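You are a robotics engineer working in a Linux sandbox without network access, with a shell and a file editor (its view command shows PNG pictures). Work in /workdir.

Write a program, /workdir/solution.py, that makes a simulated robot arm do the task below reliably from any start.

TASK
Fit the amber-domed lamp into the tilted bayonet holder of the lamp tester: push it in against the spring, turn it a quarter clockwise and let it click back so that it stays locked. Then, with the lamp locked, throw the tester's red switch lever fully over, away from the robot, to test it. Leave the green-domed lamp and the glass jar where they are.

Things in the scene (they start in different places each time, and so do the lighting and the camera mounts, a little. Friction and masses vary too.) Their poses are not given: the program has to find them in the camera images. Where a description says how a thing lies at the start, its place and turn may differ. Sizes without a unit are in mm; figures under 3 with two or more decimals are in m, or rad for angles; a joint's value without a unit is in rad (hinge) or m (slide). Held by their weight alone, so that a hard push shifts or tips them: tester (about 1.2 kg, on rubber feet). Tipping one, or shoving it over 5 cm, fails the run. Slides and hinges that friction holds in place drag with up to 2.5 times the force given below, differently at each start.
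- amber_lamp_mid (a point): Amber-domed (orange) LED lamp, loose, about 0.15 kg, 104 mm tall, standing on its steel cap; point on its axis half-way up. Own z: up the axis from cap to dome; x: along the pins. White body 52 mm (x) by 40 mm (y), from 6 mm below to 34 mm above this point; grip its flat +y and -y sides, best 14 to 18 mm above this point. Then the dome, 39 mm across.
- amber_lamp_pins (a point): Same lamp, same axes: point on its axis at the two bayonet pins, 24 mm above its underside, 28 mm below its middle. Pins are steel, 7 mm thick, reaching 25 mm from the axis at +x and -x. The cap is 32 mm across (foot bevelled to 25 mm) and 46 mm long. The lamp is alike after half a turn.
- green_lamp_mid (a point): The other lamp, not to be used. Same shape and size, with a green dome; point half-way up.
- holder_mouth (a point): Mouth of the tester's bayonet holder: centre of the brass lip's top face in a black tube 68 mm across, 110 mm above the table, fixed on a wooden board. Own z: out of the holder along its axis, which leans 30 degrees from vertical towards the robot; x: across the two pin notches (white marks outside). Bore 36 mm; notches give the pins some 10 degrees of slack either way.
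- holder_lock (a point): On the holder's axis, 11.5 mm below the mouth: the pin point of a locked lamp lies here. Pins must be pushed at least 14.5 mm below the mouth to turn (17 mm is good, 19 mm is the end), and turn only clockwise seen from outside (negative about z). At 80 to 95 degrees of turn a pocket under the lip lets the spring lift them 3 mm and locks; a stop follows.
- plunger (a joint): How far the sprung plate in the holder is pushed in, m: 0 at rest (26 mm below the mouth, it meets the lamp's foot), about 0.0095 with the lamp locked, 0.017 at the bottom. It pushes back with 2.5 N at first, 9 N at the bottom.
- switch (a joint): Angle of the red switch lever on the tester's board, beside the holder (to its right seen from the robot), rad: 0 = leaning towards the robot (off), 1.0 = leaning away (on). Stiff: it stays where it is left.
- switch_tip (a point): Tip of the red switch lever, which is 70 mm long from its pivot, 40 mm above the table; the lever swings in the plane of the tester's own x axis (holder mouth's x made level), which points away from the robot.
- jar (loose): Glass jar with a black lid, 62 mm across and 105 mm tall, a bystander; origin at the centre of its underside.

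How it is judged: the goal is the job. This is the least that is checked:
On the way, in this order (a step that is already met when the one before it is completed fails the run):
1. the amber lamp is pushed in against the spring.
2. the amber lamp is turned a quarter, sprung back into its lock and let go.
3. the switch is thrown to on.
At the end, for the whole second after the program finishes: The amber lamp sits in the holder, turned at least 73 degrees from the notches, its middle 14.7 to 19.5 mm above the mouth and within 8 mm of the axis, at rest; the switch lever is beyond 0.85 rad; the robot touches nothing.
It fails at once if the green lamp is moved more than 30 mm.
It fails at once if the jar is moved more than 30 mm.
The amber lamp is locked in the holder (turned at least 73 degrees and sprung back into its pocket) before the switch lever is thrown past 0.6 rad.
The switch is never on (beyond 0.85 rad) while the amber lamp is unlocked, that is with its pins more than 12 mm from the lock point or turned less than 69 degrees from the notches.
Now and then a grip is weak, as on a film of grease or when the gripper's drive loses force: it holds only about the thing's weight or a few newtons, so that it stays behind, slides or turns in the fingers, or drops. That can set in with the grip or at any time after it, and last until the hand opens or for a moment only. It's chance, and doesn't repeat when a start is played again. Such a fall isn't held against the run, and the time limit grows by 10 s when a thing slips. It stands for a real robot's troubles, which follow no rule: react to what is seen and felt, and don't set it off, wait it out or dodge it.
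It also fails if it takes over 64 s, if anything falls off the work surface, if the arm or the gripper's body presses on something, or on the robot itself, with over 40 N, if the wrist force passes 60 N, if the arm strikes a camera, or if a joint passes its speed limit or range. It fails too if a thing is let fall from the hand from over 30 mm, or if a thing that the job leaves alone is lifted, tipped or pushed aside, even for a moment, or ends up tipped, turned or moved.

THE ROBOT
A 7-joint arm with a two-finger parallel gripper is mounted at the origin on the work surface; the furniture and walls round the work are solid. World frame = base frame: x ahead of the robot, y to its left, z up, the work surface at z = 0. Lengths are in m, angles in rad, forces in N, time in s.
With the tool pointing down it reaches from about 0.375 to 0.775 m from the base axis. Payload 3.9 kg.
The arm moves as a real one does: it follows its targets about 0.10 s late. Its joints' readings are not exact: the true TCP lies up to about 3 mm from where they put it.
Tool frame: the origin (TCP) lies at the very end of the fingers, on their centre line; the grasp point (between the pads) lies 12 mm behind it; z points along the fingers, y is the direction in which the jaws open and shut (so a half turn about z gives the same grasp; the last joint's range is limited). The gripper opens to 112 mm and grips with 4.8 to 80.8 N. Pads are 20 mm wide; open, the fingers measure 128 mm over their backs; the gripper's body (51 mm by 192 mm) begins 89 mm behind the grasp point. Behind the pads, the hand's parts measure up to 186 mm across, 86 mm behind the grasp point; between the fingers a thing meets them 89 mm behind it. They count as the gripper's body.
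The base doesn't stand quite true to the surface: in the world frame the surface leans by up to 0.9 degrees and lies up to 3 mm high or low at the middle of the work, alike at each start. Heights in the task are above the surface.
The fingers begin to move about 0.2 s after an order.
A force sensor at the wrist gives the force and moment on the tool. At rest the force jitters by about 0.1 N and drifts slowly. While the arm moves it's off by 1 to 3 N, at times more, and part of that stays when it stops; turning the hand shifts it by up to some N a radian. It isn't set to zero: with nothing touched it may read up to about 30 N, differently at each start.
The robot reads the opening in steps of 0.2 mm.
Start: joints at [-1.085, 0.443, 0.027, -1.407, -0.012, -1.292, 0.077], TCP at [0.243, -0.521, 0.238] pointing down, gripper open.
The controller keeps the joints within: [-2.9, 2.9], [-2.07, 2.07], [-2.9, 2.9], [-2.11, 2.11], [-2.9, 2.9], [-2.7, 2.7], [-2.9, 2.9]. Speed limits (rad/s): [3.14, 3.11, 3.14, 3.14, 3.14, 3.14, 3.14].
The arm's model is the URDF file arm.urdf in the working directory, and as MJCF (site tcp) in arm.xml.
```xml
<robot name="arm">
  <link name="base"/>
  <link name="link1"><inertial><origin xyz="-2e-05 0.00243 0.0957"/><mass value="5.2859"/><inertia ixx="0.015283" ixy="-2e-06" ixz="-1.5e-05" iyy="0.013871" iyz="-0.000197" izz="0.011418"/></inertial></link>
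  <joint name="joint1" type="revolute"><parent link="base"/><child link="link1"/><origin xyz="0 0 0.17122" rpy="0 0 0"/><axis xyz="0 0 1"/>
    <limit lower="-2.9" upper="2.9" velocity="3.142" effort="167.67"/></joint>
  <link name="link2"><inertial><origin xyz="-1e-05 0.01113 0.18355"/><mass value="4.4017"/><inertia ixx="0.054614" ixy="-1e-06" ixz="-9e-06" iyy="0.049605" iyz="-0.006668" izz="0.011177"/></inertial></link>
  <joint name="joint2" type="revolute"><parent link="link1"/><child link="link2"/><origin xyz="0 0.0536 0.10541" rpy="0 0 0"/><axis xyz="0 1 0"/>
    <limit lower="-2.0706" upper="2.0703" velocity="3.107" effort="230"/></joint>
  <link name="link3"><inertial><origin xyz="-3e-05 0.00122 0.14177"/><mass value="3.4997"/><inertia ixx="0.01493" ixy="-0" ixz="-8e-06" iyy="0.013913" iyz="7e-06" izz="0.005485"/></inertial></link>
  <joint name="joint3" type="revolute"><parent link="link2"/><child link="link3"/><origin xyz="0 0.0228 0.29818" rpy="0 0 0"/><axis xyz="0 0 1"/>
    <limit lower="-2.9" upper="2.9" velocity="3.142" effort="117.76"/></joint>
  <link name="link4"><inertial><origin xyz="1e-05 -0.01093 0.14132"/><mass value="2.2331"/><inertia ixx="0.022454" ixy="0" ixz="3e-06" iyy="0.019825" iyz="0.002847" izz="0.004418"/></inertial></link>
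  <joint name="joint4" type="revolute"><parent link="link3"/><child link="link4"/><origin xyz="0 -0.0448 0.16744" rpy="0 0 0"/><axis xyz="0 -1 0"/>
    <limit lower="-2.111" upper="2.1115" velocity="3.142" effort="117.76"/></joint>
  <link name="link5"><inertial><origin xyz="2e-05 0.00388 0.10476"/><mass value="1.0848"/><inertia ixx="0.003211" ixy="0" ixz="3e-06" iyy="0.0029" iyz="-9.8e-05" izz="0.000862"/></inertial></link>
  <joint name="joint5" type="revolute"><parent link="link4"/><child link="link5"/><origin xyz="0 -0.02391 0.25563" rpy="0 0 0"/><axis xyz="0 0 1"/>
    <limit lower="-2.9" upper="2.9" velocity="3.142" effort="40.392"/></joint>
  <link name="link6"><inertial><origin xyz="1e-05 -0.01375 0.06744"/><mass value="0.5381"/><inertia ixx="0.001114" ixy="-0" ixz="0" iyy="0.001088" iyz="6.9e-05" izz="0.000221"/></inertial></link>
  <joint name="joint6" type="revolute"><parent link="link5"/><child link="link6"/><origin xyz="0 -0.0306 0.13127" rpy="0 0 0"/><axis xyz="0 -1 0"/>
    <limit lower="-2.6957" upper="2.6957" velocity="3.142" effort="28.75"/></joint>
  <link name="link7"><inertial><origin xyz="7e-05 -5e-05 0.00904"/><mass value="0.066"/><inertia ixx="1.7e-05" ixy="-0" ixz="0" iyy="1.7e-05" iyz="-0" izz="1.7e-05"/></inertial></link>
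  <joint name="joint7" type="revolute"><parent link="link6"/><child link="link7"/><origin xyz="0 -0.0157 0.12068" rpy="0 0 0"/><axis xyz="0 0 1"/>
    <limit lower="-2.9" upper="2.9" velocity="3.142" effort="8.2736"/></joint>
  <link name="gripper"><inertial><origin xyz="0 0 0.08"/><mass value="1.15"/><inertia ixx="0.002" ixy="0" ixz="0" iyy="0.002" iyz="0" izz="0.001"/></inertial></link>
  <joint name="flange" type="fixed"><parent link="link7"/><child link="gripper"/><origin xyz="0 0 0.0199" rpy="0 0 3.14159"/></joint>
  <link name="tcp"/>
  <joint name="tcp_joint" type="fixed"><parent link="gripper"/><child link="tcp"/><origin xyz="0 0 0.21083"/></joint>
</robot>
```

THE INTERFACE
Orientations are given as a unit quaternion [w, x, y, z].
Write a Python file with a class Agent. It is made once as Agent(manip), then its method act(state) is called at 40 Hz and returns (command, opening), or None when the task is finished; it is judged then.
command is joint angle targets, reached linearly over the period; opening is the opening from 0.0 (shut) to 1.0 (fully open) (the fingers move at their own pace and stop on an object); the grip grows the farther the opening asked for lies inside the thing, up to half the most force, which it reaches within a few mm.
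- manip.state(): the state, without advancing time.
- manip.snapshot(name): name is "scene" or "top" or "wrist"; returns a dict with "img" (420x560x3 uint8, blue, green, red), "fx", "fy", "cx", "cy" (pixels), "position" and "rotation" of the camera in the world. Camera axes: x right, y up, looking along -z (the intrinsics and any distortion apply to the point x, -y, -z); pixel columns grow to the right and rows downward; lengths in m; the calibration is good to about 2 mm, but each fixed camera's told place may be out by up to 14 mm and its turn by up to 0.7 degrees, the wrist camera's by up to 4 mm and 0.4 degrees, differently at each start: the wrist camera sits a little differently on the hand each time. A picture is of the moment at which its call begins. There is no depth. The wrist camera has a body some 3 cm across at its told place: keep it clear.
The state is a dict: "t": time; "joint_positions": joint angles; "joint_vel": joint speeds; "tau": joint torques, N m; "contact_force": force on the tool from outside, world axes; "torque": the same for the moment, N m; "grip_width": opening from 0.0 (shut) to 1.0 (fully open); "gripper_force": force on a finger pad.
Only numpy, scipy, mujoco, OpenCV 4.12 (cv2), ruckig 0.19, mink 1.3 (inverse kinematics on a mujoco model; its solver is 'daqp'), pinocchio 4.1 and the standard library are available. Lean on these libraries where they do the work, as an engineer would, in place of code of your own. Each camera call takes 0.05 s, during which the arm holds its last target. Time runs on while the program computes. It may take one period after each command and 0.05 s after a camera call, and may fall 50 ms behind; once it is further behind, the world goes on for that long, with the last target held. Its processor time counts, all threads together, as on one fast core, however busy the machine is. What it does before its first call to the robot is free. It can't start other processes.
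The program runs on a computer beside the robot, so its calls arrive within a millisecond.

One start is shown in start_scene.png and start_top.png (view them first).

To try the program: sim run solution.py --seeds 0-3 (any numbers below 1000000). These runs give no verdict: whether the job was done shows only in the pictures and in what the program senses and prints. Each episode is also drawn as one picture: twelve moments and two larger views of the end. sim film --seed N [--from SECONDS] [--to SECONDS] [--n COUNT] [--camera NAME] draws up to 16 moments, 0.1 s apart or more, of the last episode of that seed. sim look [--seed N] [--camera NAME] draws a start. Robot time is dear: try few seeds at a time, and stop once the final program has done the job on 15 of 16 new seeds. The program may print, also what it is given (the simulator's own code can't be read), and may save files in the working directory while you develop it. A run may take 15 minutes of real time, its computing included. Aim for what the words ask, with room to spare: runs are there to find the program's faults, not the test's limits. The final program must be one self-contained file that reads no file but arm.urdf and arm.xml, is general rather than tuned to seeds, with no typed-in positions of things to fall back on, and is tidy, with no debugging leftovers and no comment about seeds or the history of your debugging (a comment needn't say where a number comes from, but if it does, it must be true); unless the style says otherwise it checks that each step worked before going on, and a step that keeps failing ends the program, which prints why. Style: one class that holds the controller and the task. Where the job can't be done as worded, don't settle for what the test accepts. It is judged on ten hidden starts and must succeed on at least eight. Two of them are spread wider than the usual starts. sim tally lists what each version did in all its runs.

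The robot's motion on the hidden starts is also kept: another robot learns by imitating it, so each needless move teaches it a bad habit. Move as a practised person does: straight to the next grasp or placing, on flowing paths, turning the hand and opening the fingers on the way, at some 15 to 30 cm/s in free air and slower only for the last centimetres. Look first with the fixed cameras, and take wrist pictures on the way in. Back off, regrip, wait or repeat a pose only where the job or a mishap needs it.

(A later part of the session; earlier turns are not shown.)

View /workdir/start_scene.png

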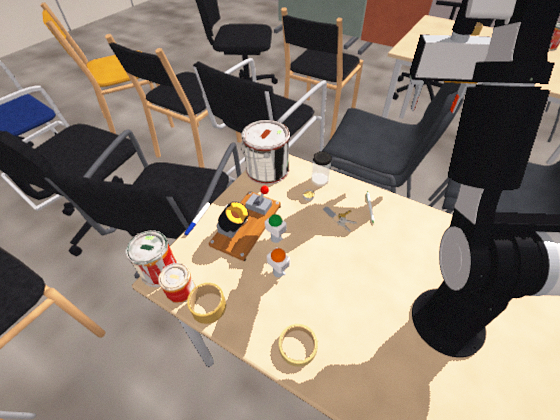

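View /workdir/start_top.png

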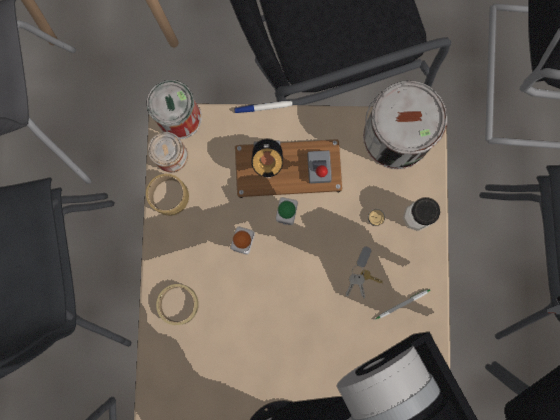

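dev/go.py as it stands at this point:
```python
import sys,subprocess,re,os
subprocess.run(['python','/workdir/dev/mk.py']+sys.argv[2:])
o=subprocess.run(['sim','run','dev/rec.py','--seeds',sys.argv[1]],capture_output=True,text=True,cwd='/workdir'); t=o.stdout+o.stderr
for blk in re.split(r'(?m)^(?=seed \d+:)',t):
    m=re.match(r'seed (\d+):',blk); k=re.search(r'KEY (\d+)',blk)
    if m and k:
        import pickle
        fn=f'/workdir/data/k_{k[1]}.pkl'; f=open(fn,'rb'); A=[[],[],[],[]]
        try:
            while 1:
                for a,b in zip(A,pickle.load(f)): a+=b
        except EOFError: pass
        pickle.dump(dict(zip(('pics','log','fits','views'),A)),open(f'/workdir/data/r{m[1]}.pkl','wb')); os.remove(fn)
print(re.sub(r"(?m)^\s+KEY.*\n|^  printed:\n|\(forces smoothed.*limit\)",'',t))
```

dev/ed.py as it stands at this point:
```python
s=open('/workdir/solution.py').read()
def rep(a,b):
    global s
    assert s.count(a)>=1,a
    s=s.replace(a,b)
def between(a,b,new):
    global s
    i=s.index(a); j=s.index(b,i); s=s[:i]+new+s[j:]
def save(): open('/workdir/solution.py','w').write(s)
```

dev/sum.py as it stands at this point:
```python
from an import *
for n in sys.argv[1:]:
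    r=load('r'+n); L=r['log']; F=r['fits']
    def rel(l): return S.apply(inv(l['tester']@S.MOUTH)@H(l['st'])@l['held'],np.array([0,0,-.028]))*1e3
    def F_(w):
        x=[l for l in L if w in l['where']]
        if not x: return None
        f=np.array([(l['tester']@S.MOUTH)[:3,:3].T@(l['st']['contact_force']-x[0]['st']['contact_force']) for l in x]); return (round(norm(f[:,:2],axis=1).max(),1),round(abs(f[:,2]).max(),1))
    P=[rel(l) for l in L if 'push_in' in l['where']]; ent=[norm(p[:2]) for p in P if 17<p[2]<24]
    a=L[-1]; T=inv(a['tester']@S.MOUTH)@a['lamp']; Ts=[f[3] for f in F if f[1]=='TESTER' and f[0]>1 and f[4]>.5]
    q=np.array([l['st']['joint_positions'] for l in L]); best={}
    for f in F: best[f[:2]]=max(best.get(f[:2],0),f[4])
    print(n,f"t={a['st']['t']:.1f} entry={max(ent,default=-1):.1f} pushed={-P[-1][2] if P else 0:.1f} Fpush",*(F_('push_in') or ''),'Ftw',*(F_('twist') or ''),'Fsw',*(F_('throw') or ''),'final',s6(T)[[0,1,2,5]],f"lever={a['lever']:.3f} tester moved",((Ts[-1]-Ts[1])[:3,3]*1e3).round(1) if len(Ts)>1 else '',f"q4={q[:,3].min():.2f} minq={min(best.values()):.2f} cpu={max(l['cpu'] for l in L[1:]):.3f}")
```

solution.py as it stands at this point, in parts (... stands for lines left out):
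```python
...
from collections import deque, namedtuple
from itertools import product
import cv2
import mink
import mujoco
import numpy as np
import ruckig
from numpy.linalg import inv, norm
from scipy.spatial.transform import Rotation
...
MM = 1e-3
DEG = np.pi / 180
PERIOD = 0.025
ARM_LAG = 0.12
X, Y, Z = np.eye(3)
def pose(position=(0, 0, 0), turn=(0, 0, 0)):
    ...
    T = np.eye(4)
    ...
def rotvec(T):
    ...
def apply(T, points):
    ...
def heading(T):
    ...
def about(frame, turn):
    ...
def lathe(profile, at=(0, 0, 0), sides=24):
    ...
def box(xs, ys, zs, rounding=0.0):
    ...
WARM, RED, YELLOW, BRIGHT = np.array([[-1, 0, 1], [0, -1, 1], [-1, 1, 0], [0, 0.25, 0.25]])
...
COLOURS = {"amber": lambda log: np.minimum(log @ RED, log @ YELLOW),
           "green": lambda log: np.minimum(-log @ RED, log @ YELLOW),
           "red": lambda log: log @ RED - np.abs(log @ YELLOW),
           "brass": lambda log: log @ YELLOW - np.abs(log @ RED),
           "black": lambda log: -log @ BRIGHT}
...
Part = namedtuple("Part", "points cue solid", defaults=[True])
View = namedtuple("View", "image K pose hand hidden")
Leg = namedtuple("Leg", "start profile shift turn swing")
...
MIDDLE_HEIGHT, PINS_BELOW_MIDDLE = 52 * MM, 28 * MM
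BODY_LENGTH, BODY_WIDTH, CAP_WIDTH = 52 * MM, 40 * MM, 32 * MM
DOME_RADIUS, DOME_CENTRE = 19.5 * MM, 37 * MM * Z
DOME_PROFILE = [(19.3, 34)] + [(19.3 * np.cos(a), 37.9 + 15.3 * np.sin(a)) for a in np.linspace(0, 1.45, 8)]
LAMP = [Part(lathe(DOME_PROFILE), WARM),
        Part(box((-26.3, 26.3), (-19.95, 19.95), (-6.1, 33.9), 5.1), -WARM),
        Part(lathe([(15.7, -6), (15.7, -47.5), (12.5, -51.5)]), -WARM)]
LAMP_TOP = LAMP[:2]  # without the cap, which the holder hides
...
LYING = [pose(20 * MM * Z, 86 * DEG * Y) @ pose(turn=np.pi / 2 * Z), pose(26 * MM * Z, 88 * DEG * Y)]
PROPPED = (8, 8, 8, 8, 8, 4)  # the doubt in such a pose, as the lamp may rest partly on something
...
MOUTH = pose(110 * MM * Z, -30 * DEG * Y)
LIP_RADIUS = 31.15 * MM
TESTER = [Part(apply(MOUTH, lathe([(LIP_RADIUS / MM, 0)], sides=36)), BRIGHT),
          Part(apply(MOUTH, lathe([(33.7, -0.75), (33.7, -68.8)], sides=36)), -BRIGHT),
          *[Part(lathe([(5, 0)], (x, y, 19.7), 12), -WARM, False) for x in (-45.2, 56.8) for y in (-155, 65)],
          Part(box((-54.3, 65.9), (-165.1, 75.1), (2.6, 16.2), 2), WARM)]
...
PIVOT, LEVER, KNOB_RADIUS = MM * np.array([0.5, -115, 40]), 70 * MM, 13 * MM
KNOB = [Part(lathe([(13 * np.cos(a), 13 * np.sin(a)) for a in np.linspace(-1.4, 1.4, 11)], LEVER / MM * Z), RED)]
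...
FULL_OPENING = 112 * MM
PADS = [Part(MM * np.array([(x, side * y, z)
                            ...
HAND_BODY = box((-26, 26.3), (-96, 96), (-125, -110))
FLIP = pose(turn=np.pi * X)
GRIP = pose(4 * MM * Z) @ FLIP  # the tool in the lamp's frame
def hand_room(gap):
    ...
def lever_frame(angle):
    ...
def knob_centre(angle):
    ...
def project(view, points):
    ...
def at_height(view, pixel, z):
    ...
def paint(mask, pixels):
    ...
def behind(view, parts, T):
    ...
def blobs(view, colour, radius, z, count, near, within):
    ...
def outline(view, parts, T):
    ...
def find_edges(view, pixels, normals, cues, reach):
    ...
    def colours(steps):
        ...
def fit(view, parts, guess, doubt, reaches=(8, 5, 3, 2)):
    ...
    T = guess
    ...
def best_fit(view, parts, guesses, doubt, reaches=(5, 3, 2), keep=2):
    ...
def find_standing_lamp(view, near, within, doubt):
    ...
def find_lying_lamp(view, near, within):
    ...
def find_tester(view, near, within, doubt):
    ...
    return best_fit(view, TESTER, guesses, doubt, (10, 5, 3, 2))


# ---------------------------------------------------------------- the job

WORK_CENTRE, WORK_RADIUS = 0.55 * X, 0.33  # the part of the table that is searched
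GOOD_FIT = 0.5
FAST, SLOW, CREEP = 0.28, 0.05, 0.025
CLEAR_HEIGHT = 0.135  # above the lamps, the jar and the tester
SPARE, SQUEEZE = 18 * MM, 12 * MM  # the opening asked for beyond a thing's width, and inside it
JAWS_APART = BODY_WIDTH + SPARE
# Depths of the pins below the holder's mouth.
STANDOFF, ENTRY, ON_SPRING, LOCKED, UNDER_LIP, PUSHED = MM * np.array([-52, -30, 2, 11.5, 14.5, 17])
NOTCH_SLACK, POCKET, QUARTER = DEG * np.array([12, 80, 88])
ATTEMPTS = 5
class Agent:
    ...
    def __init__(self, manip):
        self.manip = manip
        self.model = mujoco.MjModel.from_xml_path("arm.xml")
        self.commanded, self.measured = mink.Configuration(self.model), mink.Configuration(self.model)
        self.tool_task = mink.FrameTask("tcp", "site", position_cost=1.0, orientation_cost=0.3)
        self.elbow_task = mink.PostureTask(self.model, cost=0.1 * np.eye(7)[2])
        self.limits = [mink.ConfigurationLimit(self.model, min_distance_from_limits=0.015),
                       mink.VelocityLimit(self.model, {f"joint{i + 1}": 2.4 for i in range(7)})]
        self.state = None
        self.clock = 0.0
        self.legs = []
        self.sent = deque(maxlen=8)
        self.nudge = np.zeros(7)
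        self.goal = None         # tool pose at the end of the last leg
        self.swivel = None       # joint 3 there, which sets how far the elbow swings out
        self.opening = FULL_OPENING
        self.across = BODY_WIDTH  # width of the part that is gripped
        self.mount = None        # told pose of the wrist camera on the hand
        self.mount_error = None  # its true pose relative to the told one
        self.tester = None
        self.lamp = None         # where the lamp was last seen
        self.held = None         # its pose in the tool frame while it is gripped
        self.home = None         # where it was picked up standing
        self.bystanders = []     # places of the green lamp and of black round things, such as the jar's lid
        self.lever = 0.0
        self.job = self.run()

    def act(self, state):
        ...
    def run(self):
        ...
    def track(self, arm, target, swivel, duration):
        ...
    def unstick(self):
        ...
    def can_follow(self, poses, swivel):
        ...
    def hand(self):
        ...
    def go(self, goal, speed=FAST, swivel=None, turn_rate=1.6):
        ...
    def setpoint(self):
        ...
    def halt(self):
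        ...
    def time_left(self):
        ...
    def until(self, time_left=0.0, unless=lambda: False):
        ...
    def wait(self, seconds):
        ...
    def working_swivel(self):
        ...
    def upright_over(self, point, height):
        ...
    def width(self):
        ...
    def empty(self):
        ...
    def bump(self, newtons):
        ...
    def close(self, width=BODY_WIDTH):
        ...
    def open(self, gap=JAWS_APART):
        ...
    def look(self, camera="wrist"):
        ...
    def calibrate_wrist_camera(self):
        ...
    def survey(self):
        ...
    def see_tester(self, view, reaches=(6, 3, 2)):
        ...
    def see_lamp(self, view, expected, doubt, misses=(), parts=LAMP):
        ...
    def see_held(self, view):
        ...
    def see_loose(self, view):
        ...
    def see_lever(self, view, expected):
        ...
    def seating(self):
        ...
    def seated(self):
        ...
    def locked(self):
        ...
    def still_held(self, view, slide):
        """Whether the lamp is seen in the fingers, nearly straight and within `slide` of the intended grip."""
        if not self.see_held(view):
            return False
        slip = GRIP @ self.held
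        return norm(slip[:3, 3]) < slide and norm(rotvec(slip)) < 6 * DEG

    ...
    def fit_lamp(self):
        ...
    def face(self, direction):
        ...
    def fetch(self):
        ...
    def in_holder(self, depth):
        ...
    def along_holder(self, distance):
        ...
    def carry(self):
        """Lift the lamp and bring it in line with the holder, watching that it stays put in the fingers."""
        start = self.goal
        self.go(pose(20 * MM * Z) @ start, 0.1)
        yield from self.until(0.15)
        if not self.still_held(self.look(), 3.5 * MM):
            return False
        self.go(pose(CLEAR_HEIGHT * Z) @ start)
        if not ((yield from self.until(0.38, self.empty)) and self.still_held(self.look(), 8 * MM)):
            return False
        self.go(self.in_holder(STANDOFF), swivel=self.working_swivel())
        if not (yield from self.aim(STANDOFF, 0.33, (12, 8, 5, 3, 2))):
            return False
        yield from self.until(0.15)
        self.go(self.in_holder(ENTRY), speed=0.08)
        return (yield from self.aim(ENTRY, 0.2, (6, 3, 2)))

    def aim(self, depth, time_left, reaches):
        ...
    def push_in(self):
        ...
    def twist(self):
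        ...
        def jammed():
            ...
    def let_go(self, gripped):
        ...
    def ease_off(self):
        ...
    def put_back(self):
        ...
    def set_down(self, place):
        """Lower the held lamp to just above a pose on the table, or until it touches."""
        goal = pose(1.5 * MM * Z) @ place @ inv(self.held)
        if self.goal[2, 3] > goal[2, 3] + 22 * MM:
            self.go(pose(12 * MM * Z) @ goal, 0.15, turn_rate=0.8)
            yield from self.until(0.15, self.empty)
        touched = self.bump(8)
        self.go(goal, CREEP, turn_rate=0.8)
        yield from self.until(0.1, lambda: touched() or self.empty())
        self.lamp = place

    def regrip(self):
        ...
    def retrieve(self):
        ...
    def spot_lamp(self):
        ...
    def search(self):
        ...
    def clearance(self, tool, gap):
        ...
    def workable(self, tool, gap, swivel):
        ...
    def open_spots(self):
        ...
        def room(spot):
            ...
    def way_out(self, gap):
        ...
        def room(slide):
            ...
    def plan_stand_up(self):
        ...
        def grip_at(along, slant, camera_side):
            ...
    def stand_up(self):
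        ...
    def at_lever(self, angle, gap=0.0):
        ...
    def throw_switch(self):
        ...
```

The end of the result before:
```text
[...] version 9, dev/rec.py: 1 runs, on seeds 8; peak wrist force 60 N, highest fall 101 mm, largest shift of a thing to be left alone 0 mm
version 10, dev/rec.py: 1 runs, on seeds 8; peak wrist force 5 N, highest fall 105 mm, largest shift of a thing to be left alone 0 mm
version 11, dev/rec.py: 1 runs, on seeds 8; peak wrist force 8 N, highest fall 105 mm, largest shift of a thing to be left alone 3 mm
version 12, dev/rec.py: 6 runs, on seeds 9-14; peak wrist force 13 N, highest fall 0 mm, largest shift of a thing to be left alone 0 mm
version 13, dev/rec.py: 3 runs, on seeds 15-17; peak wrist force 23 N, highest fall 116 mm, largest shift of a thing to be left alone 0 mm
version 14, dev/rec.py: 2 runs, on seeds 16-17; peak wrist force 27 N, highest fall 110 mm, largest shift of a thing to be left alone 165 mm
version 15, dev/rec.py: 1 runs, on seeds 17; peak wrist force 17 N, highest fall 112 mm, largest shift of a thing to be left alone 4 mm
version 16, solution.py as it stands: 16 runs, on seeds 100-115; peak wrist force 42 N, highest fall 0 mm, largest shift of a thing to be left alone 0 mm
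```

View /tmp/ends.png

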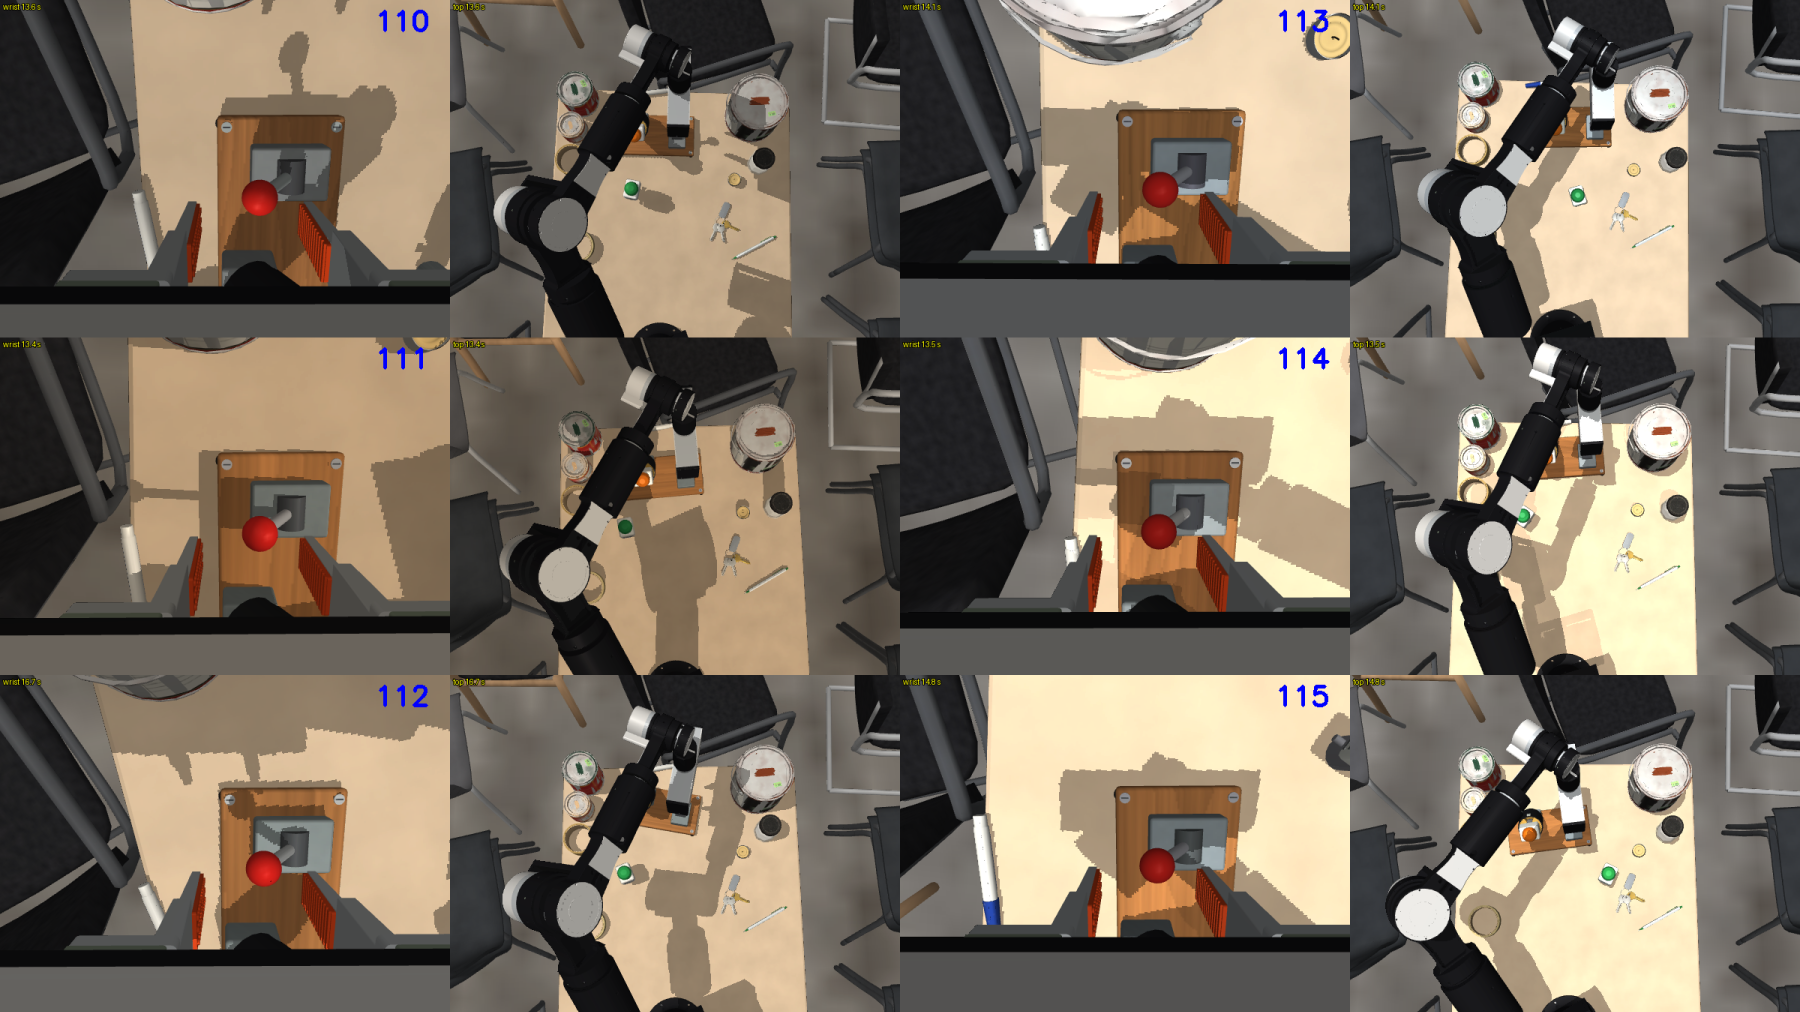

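```bash
cd /workdir; sim film --seed 112 --from 3.0 --to 6.75 --n 16 --camera wrist
```

```text
picture: /workdir/pics/part_6_112.png
```

View /workdir/pics/part_6_112.png

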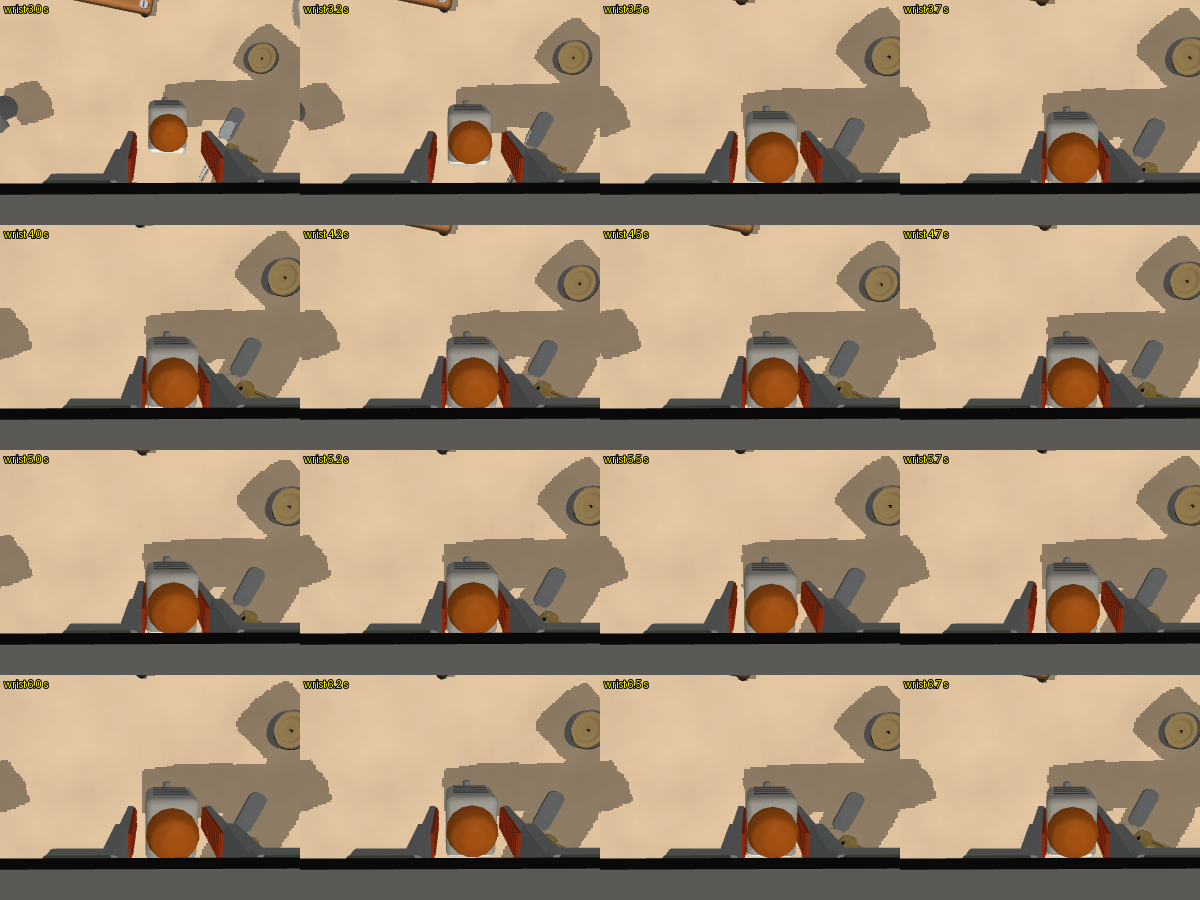

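```bash
cd /workdir; python dev/go.py 112; python dev/an.py 112 3.6 5.9 | head -90; cat dev/an.py dev/mk.py
```

```text
seed 112: ran (16.7 s)
  peaks : {'wrist_N': 41.81, 'joint_speed': 0.51}
    The lamp is not locked at 5.8 s; taking hold of it again.
seed 112 drawn, picture: /workdir/pics/film_59_112.png
1 run

0 0.00  PADS 0.9 d [ 1.8  2.5 -0.4 -0.   0.1 -0.1] 
1 0.00  LAMP 0.86 d [ 0.2  0.4 -0.   0.   0.  -1.1] 
1 0.00  LAMP 0.86 d [ 0.2 -0.3 -0.  -0.  -0.   4.9] 
1 0.00  TESTER 0.96 d [ 0.  -0.1  0.   0.  -0.  -1.2] [634.3 104.2   0.    0.   -0.  -10.8]
1 0.00  TESTER 0.16 d [ 1.9 -0.5  0.  -0.  -0.  -0.6] [636.9 206.8   0.    0.   -0.   20.1]
2 2.02 fit_lamp/fetch LAMP 0.51 d [ 0.3  0.9 -0.8 -0.  -0.  -0. ] inhand [  9.5 -36.1 121.3  -0.4   0.1  -6.4]
2 2.02 fit_lamp/fetch LAMP 0.47 d [-0.3 -1.  -1.1  0.  -0.   8.6] inhand [  8.9 -35.9 123.1  -0.2   0.6 176.6]
3 2.40 fit_lamp/fetch LAMP 0.94 d [ 0.  -0.1 -0.1 -0.  -0.1  0.2] inhand [ -5.8  12.8 108.3  -0.1   0.1  -0.4]
3 2.40 fit_lamp/fetch LAMP 0.96 d [ 0.2  0.3 -1.5  0.1  0.1 10.6] inhand [ -5.8  12.8 108.    0.    0.2 179.7]
4 2.92 fit_lamp/fetch LAMP 0.94 d [ 0.  -0.4 -1.5 -0.  -0.  -0. ] inhand [-2.5  3.  72.3 -0.1 -0.2  0.3]
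5 4.03 fit_lamp/carry LAMP 0.92 d [ 1.1 -0.8  3.5  0.1 -0.2  0.1] inhand [ 1.   0.2 -3.6  0.1  0.1 -0.2]
6 4.22 fit_lamp/let_go/put_back LAMP 0.92 d [-0.  -0.1  0.   0.  -0.1  0.1] inhand [ 1.   0.3 -3.6  0.   0.1 -0.1]
7 5.38 fit_lamp LAMP 0.91 d [-0.6 -0.2  2.4 -0.1 -0.3  0.2] inhand [ 0.2 -1.4 -4.5  0.1  0.2 -0.3]
8 5.78 fit_lamp LAMP 0.91 d [ 0.1  0.4  0.9 -0.1  0.2 -0.2] inhand [ 1.   0.  -6.3 -0.2  0.2 -0.1]
9 6.70 fit_lamp/carry LAMP 0.93 d [ 0.1  0.3  0.1 -0.  -0.2  0.1] inhand [ 0.   0.2  0.2 -0.1  0.1 -0. ]
10 7.25 fit_lamp/carry LAMP 0.91 d [-0.1  0.1 -0.1 -0.  -0.1  0. ] inhand [-0.   0.2  0.2 -0.   0.1 -0. ]
11 8.30 fit_lamp/carry/aim LAMP 0.88 d [-0.5  0.  -0.3  0.   0.3  0. ] inhand [-0.4  0.2  0.5  0.  -0.3 -0. ]
11 8.30 fit_lamp/carry/aim TESTER 0.5 d [ 0.9 -1.3 -5.4 -0.3  0.6 -0.4] [628.7  89.6  -9.6  -0.3   0.6 -11.2]
11 8.30 fit_lamp/carry/aim TESTER 0.19 d [  7.   -4.8 -19.3  -0.2   0.1  -1.1] [635.7 101.  -38.3  -1.4   2.5  -5.9]
12 8.85 fit_lamp/carry/aim LAMP 0.9 d [ 0.3 -0.  -0.1  0.   0.1 -0. ] inhand [-0.4  0.2  0.5  0.  -0.1  0. ]
12 8.85 fit_lamp/carry/aim TESTER 0.97 d [-1.8 -2.5  2.9  0.  -0.3 -0.1] [626.5  87.5  -6.7  -0.3   0.3 -11.3]
13 10.30 fit_lamp/push_in LAMP 0.9 d [ 0.1 -0.   0.1 -0.   0.   0. ] inhand [-0.3  0.2  0.4 -0.  -0.  -0. ]
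13 10.30 fit_lamp/push_in TESTER 0.92 d [ 0.1  0.5  1.3  0.1 -0.  -0. ] [626.7  87.9  -5.3  -0.2   0.3 -11.3]
14 12.28 fit_lamp LAMP 0.93 d [ 0.8  0.9  0.5  0.2 -0.4  0.2] inhand [ 0.4  0.2  0.3  0.1  0.4 -0.2]
14 12.28 fit_lamp TESTER 0.96 d [ 0.3  0.5 -0.3 -0.1 -0.1 -0.1] [627.1  88.3  -5.6  -0.3   0.2 -11.3]
14 12.28 fit_lamp KNOB 1.0 d [ 0.  -0.   0.   0.   6.7 -0. ] 
15 14.60 throw_switch TESTER 0.97 d [ 0.7  1.3  2.3 -0.  -0.1  0.1] [628.   89.5  -3.4  -0.4   0.1 -11.2]
15 14.60 throw_switch KNOB 1.0 d [ 0.  -0.4 -0.   0.  -0.8  0. ] 
3.65 mp/fetch/close v0.003 pins [-164.  -207.    63.1] 12 F [0. 0. 0.] Mz -0.13 w 41.4 0.0
3.75 mp/carry/until v0.000 pins [-194.1 -206.3   11.2] 12 F [ 3.1 -1.5  5.6] Mz -0.11 w 39.7 40.3
3.85 mp/carry/until v0.012 pins [-194.1 -206.3   11.2] 12 F [2.8 0.8 3.1] Mz -0.14 w 39.7 40.4
3.95 mp/carry/until v0.073 pins [-194.8 -207.6   14.6] 12 F [-0.8  0.6 -3.2] Mz -0.13 w 39.7 40.4
4.10 put_back/until v0.073 pins [-184.7 -207.3   26.9] 12 F [ 0.2  0.1 -1.4] Mz -0.14 w 39.7 40.4
4.20 put_back/until v0.028 pins [-180.8 -205.4   30. ] 12 F [ 0.1  0.4 -1.3] Mz -0.15 w 39.7 40.4
4.35 set_down/until v0.001 pins [-180.6 -205.5   31.7] 12 F [-0.7 -0.2 -2. ] Mz -0.14 w 39.7 40.4
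4.45 set_down/until v0.019 pins [-180.6 -205.5   31.6] 12 F [-1.  -0.3 -1.3] Mz -0.14 w 39.7 40.4
4.55 set_down/until v0.058 pins [-181.4 -203.6   28.6] 12 F [ 0.   1.  -1.4] Mz -0.15 w 39.7 40.4
4.65 set_down/until v0.059 pins [-186.  -204.3   24.3] 12 F [-0.6 -0.3 -1.6] Mz -0.14 w 39.7 40.4
4.75 set_down/until v0.028 pins [-189.4 -205.6   21.3] 12 F [-1.   0.2 -1.5] Mz -0.15 w 39.7 40.4
4.85 set_down/until v0.017 pins [-189.5 -206.6   19.2] 12 F [-0.8 -0.2 -1.6] Mz -0.14 w 39.7 40.4
4.95 set_down/until v0.026 pins [-189.7 -206.4   17.4] 12 F [-0.6 -0.2 -1.6] Mz -0.13 w 39.7 40.4
5.05 mp/let_go/open v0.031 pins [-191.8 -206.3   15.3] 12 F [-0.7  0.5 -1.5] Mz -0.14 w 39.7 40.4
5.15 mp/let_go/open v0.003 pins [-192.5 -206.6   14.2] 12 F [19.1  9.9 45.7] Mz -0.16 w 39.7 40.4
5.25 mp/let_go/open v0.021 pins [-192.4 -206.5   14.1] 12 F [13.8  6.3 38.8] Mz -0.14 w 39.7 40.4
5.35 mp/let_go/open v0.016 pins [-192.5 -208.1   12.4] 12 F [-0.4 -0.7 -0.9] Mz -0.13 w 47.5 0.0
5.50 fit_lamp/wait  v0.012 pins [-193.2 -208.1   12. ] 12 F [-0.1 -0.3 -0.2] Mz -0.13 w 57.4 0.0
5.60 fit_lamp/wait  v0.005 pins [-193.5 -207.2   11.7] 12 F [ 0.   0.2 -0.2] Mz -0.13 w 58.0 0.0
5.70 fit_lamp/wait  v0.007 pins [-194.  -206.7   11.9] 12 F [0.  0.2 0.3] Mz -0.13 w 58.0 0.0
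5.85 ip/close/until v0.000 pins [-194.2 -206.5   12. ] 12 F [ 0.3  0.1 -0.2] Mz -0.13 w 58.0 0.0
import sys,os; os.chdir('/workdir'); sys.path[:0]=['/workdir','/workdir/dev']
from c import *
import solution as S
from solution import inv,norm
def H(st):
    p,R=fk(st['joint_positions']); T=np.eye(4); T[:3,:3]=R; T[:3,3]=p; return T
def s6(T): return np.r_[T[:3,3]*1e3,np.degrees(S.rotvec(T))].round(1)
def fits(r):
    for i,k,g,T,q in r['fits']:
        v=r['views'][i]; c=r['pics'][i]; x=''
        if k=='LAMP' and v['hand'] is not None: x=f"inhand {s6(inv(v['hand'])@T@S.GRIP)}"
        if k=='TESTER': x=str(s6(T))
        print(i,f"{c['st']['t']:.2f}",c['where'],k,round(q,2),'d',s6(inv(g)@T),x)
def pics(r,out='/tmp/a.png',sel=None,k=1.25):
    ims=[]
    for i,c in enumerate(r['pics']):
        if (sel is None and (c['name']!='wrist' or i==0)) or (sel and i not in sel): continue
        im=cv2.resize(c['img'],None,fx=k,fy=k,interpolation=cv2.INTER_CUBIC)
        for j,kk,g,T,q in r['fits']:
            if j==i:
                v=S.View(**r['views'][i])._replace(image=c['img'].astype('f4')+15); _,px,n,cu=S.outline(v,getattr(S,kk),T)
                if len(px)==0: continue
                gp,cl=S.find_edges(v,px,n,cu,2)
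                for p,a,b in list(zip(px,gp,cl))[::2]: cv2.circle(im,tuple(np.round(((p+.5)*k-.5)*8).astype(int)),7,(0,255,0) if abs(a)<1 and b>.5 else (255,0,255),-1,cv2.LINE_AA,3)
        cv2.putText(im,f"{i} {c['st']['t']:.2f} {c['where']}",(5,im.shape[0]-10),0,.6,(0,255,255),1); ims.append(im)
    w=3 if k<1.6 else 2
    while len(ims)%w: ims.append(ims[0]*0)
    cv2.imwrite(out,np.vstack([np.hstack(ims[i:i+w]) for i in range(0,len(ims),w)]))
def trace(r,t0,t1,n=4):
    L=r['log']; f0=None
    for a,b in list(zip(L,L[1:]))[::n]:
        st=a['st']
        if not t0<=st['t']<=t1: continue
        if f0 is None: f0=st['contact_force']
        h=H(st); m=a['tester']@S.MOUTH; e=inv(m)@h@(a['held'] if a['held'] is not None else np.eye(4))@S.pose((0,0,-.028))
        print(f"{st['t']:.2f} {a['where'][-14:]:14s} v{norm((H(b['st'])-h)[:3,3])/(b['st']['t']-st['t']):.3f} pins",(e[:3,3]*1e3).round(1),round(np.degrees(S.heading(e))),'F',(m[:3,:3].T@(st['contact_force']-f0)).round(1),'Mz',round(st['torque']@h[:3,2],2),'w',round(st['grip_width']*112,1),round(st['gripper_force'],1))
if __name__=='__main__':
    r=load('r'+sys.argv[1]); fits(r); pics(r)
    if len(sys.argv)>2: trace(r,*map(float,sys.argv[2:4]),*map(int,sys.argv[4:]))
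# builds dev/rec.py: solution.py plus a recorder (and an optional patch file)
import sys
s=open('/workdir/solution.py').read()
s+='''
import pickle, time, sys
_fit=fit; _FITS=[]
def fit(view,parts,guess,doubt,reaches=(8,5,3,2)):
    r=_fit(view,parts,guess,doubt,reaches)
    if len(reaches)>1: _FITS.append((len(_A.pics)-1,[k for k in ('LAMP','TESTER','KNOB','PADS') if globals()[k] is parts or globals()[k][0] is parts[0]][0],guess,r[0],r[1]))
    return r
_Base=Agent
class _M:
    def __init__(s,m,a): s.m=m; s.a=a
    def state(s): return s.m.state()
    def snapshot(s,n):
        c=s.m.snapshot(n); s.a.pics.append(dict(c,name=n,st=s.a.state,where=s.a.where())); return c
class Agent(_Base):
    def __init__(s,m):
        global _A; _A=s
        s.pics=[]; s.log=[]; s.views=[]; super().__init__(_M(m,s))
    def where(s):
        f=sys._getframe(); o=[]
        while f:
            if f.f_code.co_flags&0x20: o.append(f.f_code.co_name)
            f=f.f_back
        return '/'.join(o[::-1][1:])
    def look(s,camera='wrist'):
        v=super().look(camera); s.views.append(v._replace(image=None)._asdict()); return v
    def act(s,st):
        t=time.process_time(); r=super().act(st); g=s.job; o=[]
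        while g is not None and g.gi_frame: o.append(g.gi_code.co_name); g=g.gi_yieldfrom
        s.log.append(dict(st=st,cmd=r,where='/'.join(o[1:]),cpu=time.process_time()-t,tester=s.tester,held=s.held,lamp=s.lamp,lever=s.lever,sp=s.setpoint()[0]))
        if not hasattr(s,'f'):
            key=int([c for c in s.pics if c['name']=='top'][0]['position'][0]*1e7); print('KEY',key); s.f=open(f'/workdir/data/k_{key}.pkl','wb'); s.n=[0,0,0,0]
        new=[x[n:] for x,n in zip((s.pics,s.log,_FITS,s.views),s.n)]; s.n=[len(x) for x in (s.pics,s.log,_FITS,s.views)]
        pickle.dump(new,s.f); s.f.flush()
        return r
'''
if len(sys.argv)>1: s+=open(sys.argv[1]).read()
open('/workdir/dev/rec.py','w').write(s)
```

View /tmp/a.png

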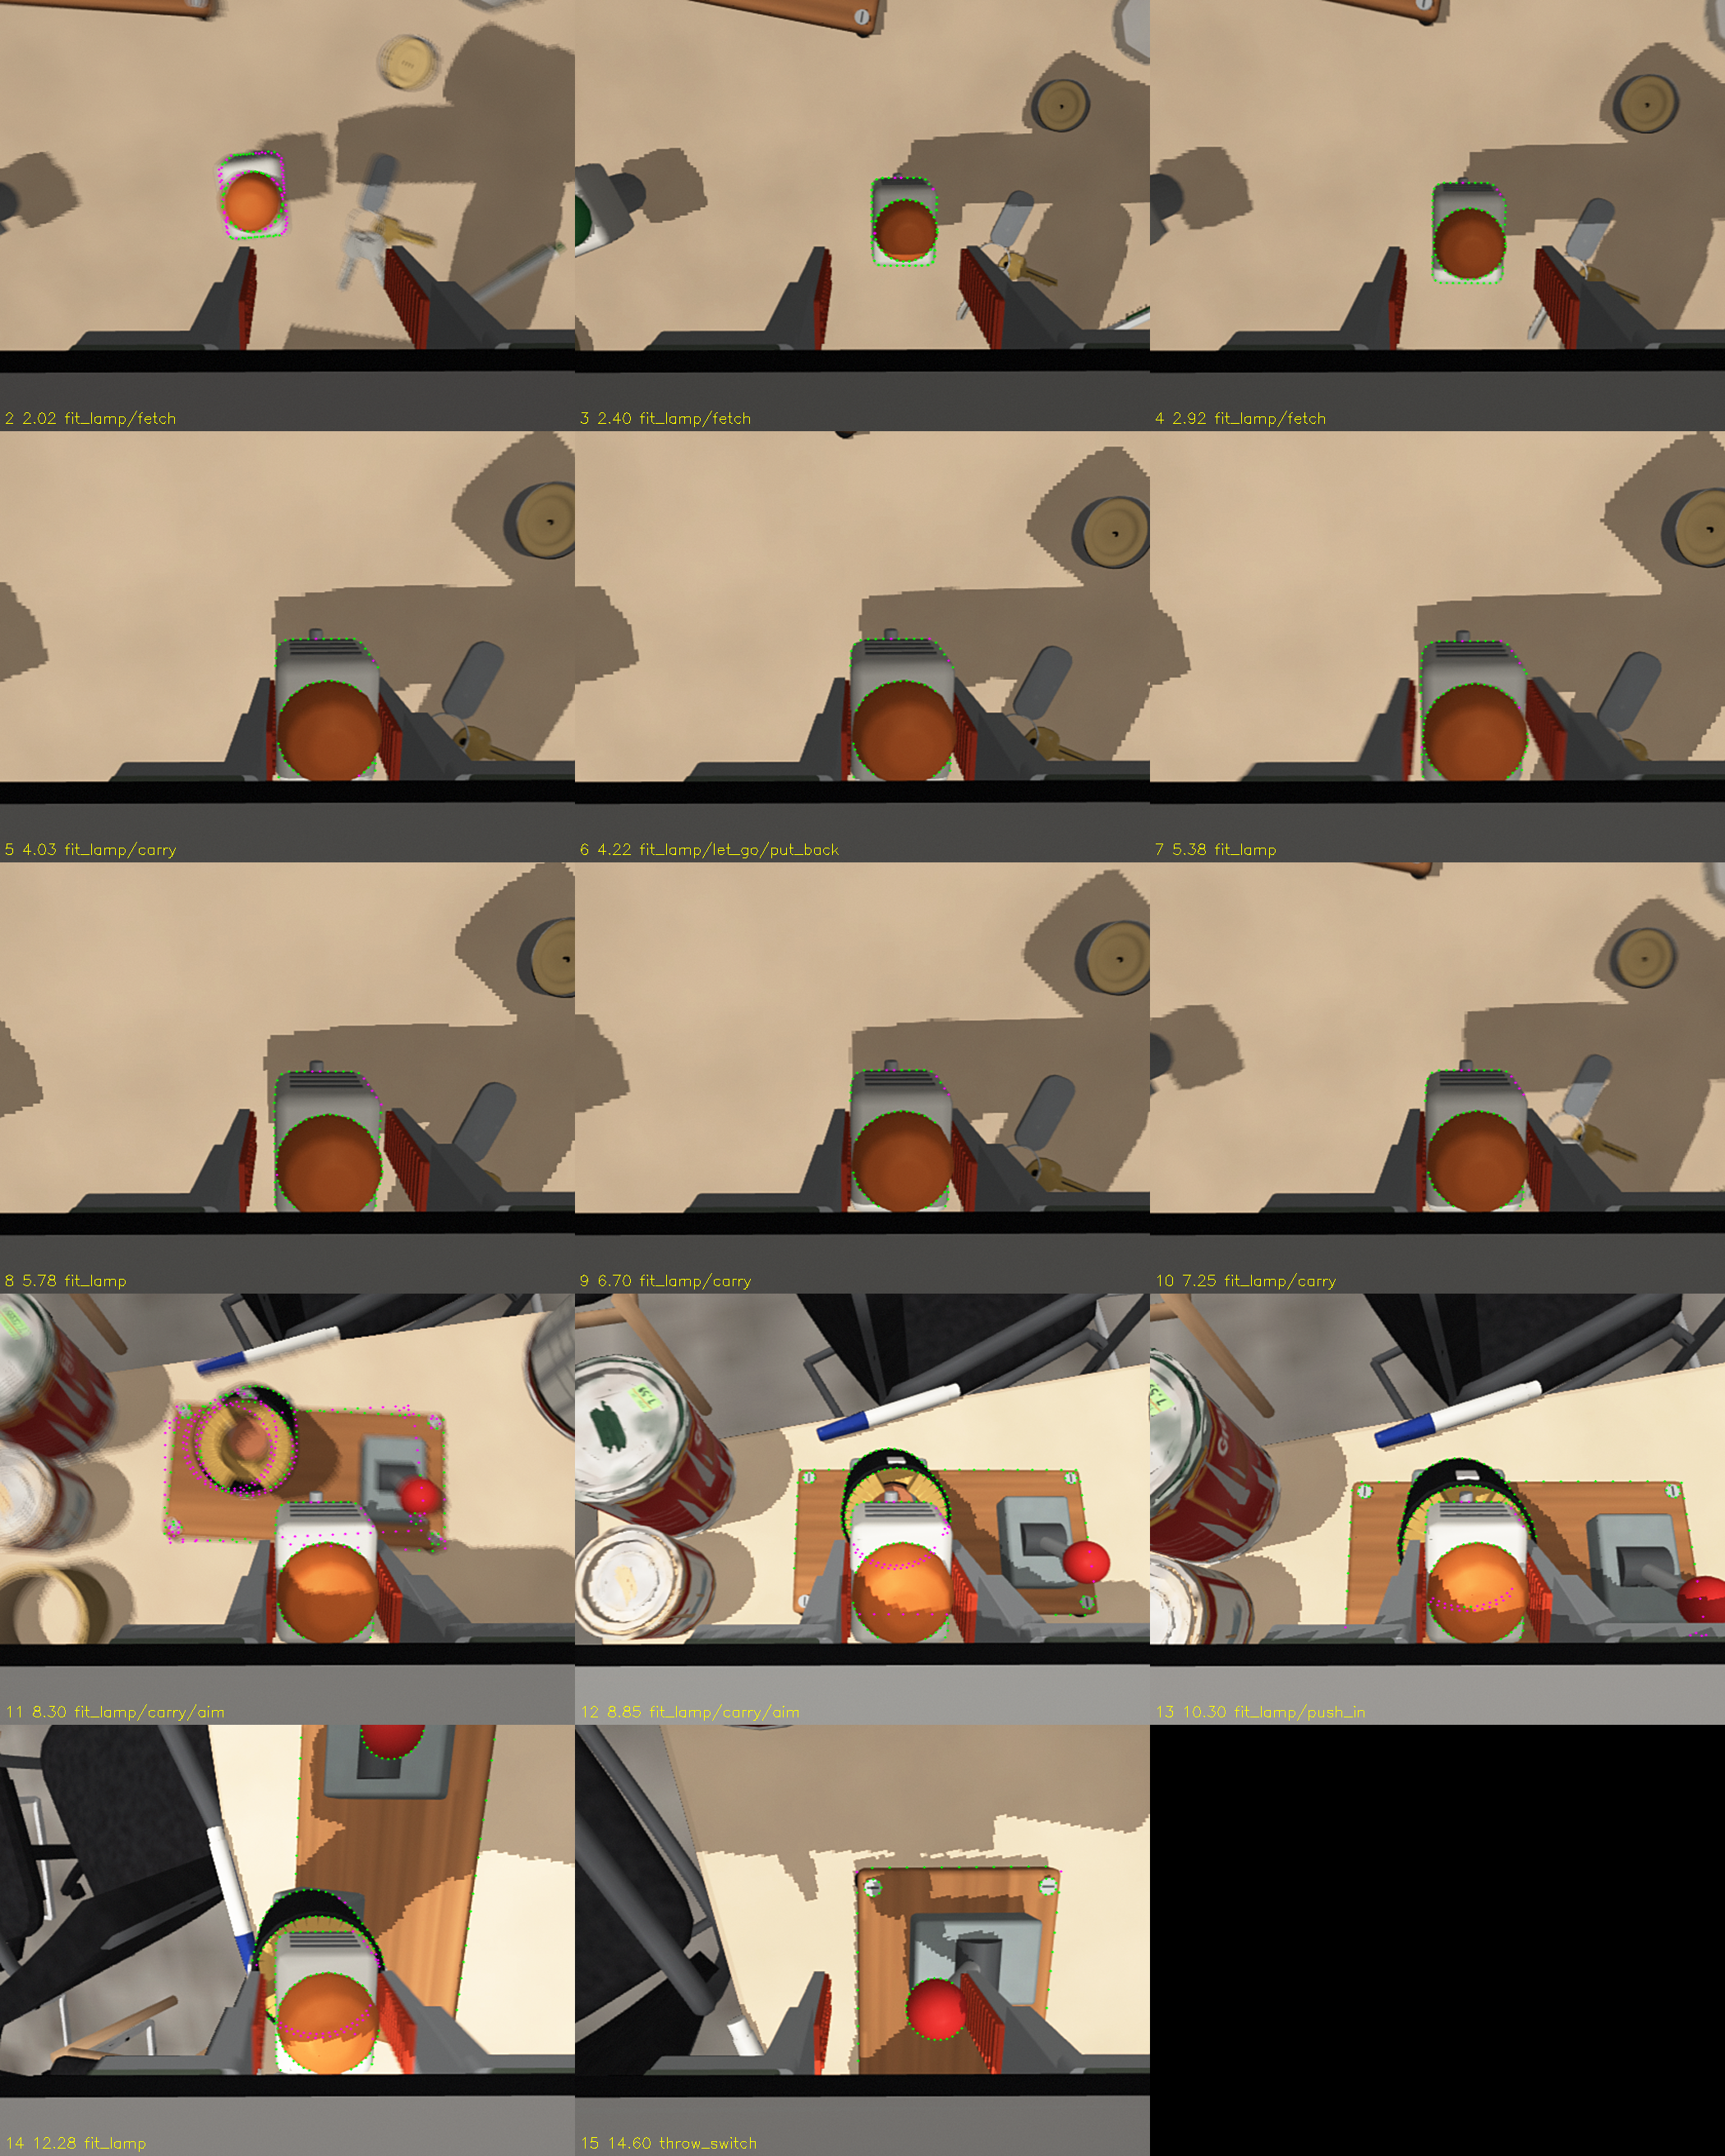

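```bash
cd /workdir/dev; cp ../solution.py ../data/sol_v16.py; cat > e12.py <<'EOF'
from ed import *
rep('''        self.home = None         # where it was picked up standing
''','''        self.first_hold = None   # the same, as seen before it was lifted
        self.home = None         # where it was picked up standing
''')
rep('''        """Whether the lamp is seen in the fingers, nearly straight and within `slide` of the intended grip."""''',
'''        """Whether the lamp is seen in the fingers, nearly straight and within `slide` of where it was gripped."""''')
rep('slip = GRIP @ self.held','slip = inv(self.first_hold) @ self.held')
rep('''        start = self.goal
        self.go(pose(20 * MM * Z) @ start, 0.1)
''','''        view, start = self.look(), self.goal
        if not self.see_held(view):
            return False
        self.first_hold, self.home = self.held, view.hand @ self.held
        self.go(pose(20 * MM * Z) @ start, 0.1)
''')
rep('''        if self.goal[2, 3] > goal[2, 3] + 22 * MM:
            self.go(pose(12 * MM * Z) @ goal, 0.15, turn_rate=0.8)
            yield from self.until(0.15, self.empty)
        touched = self.bump(8)
        self.go(goal, CREEP, turn_rate=0.8)
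        yield from self.until(0.1, lambda: touched() or self.empty())
''','''        if self.goal[2, 3] > goal[2, 3] + 10 * MM:
            self.go(pose(7 * MM * Z) @ goal, 0.15, turn_rate=0.8)
            yield from self.until(unless=self.empty)
        touched = self.bump(5)
        self.go(goal, TOUCH, turn_rate=0.8)
        yield from self.until(unless=lambda: touched() or self.empty())
''')
rep('FAST, SLOW, CREEP = 0.28, 0.05, 0.025','FAST, SLOW, CREEP, TOUCH = 0.28, 0.05, 0.025, 0.01')
save()
EOF
python e12.py; cd ..; cat > dev/m_d.py <<'EOF'
# staged: a false slip is declared once, high in the carry, so that the firmly held lamp is put back
_sh=Agent.still_held; _k=[]
def still_held(self,view,slide):
    ok=_sh(self,view,slide)
    if slide>0.01 and not _k: _k.append(1); return False
    return ok
Agent.still_held=still_held
EOF
python dev/go.py 112 dev/m_d.py; python dev/sum.py 112; python dev/an.py 112 | head -24
```

```text
seed 112: ran (24.0 s)
  peaks : {'wrist_N': 8.55, 'joint_speed': 0.57}
    The lamp is not locked at 10.0 s; taking hold of it again.
    The lamp is not locked at 13.0 s; taking hold of it again.
seed 112 drawn, picture: /workdir/pics/film_60_112.png
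1 run

112 t=22.7 entry=5.7 pushed=16.8 Fpush 4.1 7.9 Ftw 4.2 1.6 Fsw 4.4 4.1 final [ -2.2  -3.7  15.8 -87.8] lever=0.983 tester moved [1.4 2.3 3.3] q4=-1.88 minq=0.51 cpu=0.028
0 0.00  PADS 0.9 d [ 1.8  2.5 -0.4 -0.   0.1 -0.1] 
1 0.00  LAMP 0.86 d [ 0.2  0.4 -0.   0.   0.  -1.1] 
1 0.00  LAMP 0.86 d [ 0.2 -0.3 -0.  -0.  -0.   4.9] 
1 0.00  TESTER 0.96 d [ 0.  -0.1  0.   0.  -0.  -1.2] [634.3 104.2   0.    0.   -0.  -10.8]
1 0.00  TESTER 0.16 d [ 1.9 -0.5  0.  -0.  -0.  -0.6] [636.9 206.8   0.    0.   -0.   20.1]
2 2.02 fit_lamp/fetch LAMP 0.51 d [ 0.3  0.9 -0.8 -0.  -0.  -0. ] inhand [  9.5 -36.1 121.3  -0.4   0.1  -6.4]
2 2.02 fit_lamp/fetch LAMP 0.47 d [-0.3 -1.  -1.1  0.  -0.   8.6] inhand [  8.9 -35.9 123.1  -0.2   0.6 176.6]
3 2.40 fit_lamp/fetch LAMP 0.94 d [ 0.  -0.1 -0.1 -0.  -0.1  0.2] inhand [ -5.8  12.8 108.3  -0.1   0.1  -0.4]
3 2.40 fit_lamp/fetch LAMP 0.96 d [ 0.2  0.3 -1.5  0.1  0.1 10.6] inhand [ -5.8  12.8 108.    0.    0.2 179.7]
4 2.92 fit_lamp/fetch LAMP 0.94 d [ 0.  -0.4 -1.5 -0.  -0.  -0. ] inhand [-2.5  3.  72.3 -0.1 -0.2  0.3]
5 3.67 fit_lamp/carry LAMP 0.92 d [ 1.1 -0.8  3.6  0.1 -0.1  0.1] inhand [ 1.   0.2 -3.6  0.1  0.1 -0.2]
6 4.08 fit_lamp/carry LAMP 0.91 d [-0.  -0.1 -0.1  0.  -0.1  0.1] inhand [ 1.   0.3 -3.6  0.   0.1 -0.1]
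7 4.62 fit_lamp/carry LAMP 0.93 d [-0.1 -0.   0.   0.  -0.1  0.1] inhand [ 1.   0.3 -3.6  0.   0.1 -0.1]
8 5.67 fit_lamp/carry/aim LAMP 0.89 d [-0.5  0.  -0.4  0.   0.3  0.1] inhand [ 0.5  0.3 -3.3  0.  -0.3 -0.1]
9 7.22 fit_lamp/let_go/put_back LAMP 0.94 d [ 0.5 -0.1  0.3  0.   0.1  0.1] inhand [ 0.9  0.3 -3.6  0.  -0.1 -0.1]
10 9.60 fit_lamp LAMP 0.9 d [-0.2  0.  -0.8  0.3 -0.1  0.4] inhand [ 0.8  0.2 -1.5  0.3  0.1 -0.4]
11 10.00 fit_lamp LAMP 0.92 d [-0.   0.4  0.5 -0.4 -0.1  0. ] inhand [ 0.7 -0.2 -2.  -0.1  0.2 -0.4]
12 10.47 fit_lamp/carry LAMP 0.91 d [ 0.2 -1.3  0.3  0.1  0.1  0.1] inhand [ 0.4  0.3 -0.1  0.1 -0.1 -0.2]
13 10.88 fit_lamp/carry LAMP 0.92 d [-0.5  0.1 -3.6 -0.   1.   0.1] inhand [-0.1  0.2  3.5 -0.  -1.  -0.1]
14 11.07 fit_lamp/let_go/put_back LAMP 0.91 d [ 0.5  0.  -0.2 -0.   1.   0.1] inhand [-0.1  0.2  3.7 -0.  -1.  -0.1]
15 12.60 fit_lamp LAMP 0.91 d [-0.7 -0.3 -0.9 -0.1  0.   0.4] inhand [-0.9  0.   6.  -0.  -0.  -0.4]
16 13.00 fit_lamp LAMP 0.94 d [-0.5  0.2  0.8 -0.2 -0.4 -0.2] inhand [-1.5 -0.2  5.2 -0.2  0.3 -0.2]
17 13.57 fit_lamp/carry LAMP 0.92 d [ 0.6 -1.7 -0.   0.1  0.4  0. ] inhand [ 1.4  0.4 -0.5  0.2 -0.3 -0.2]
18 13.97 fit_lamp/carry LAMP 0.91 d [ 0.1 -0.2 -0.2  0.   0.2  0. ] inhand [ 1.4  0.5 -0.3  0.  -0.2 -0. ]
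```

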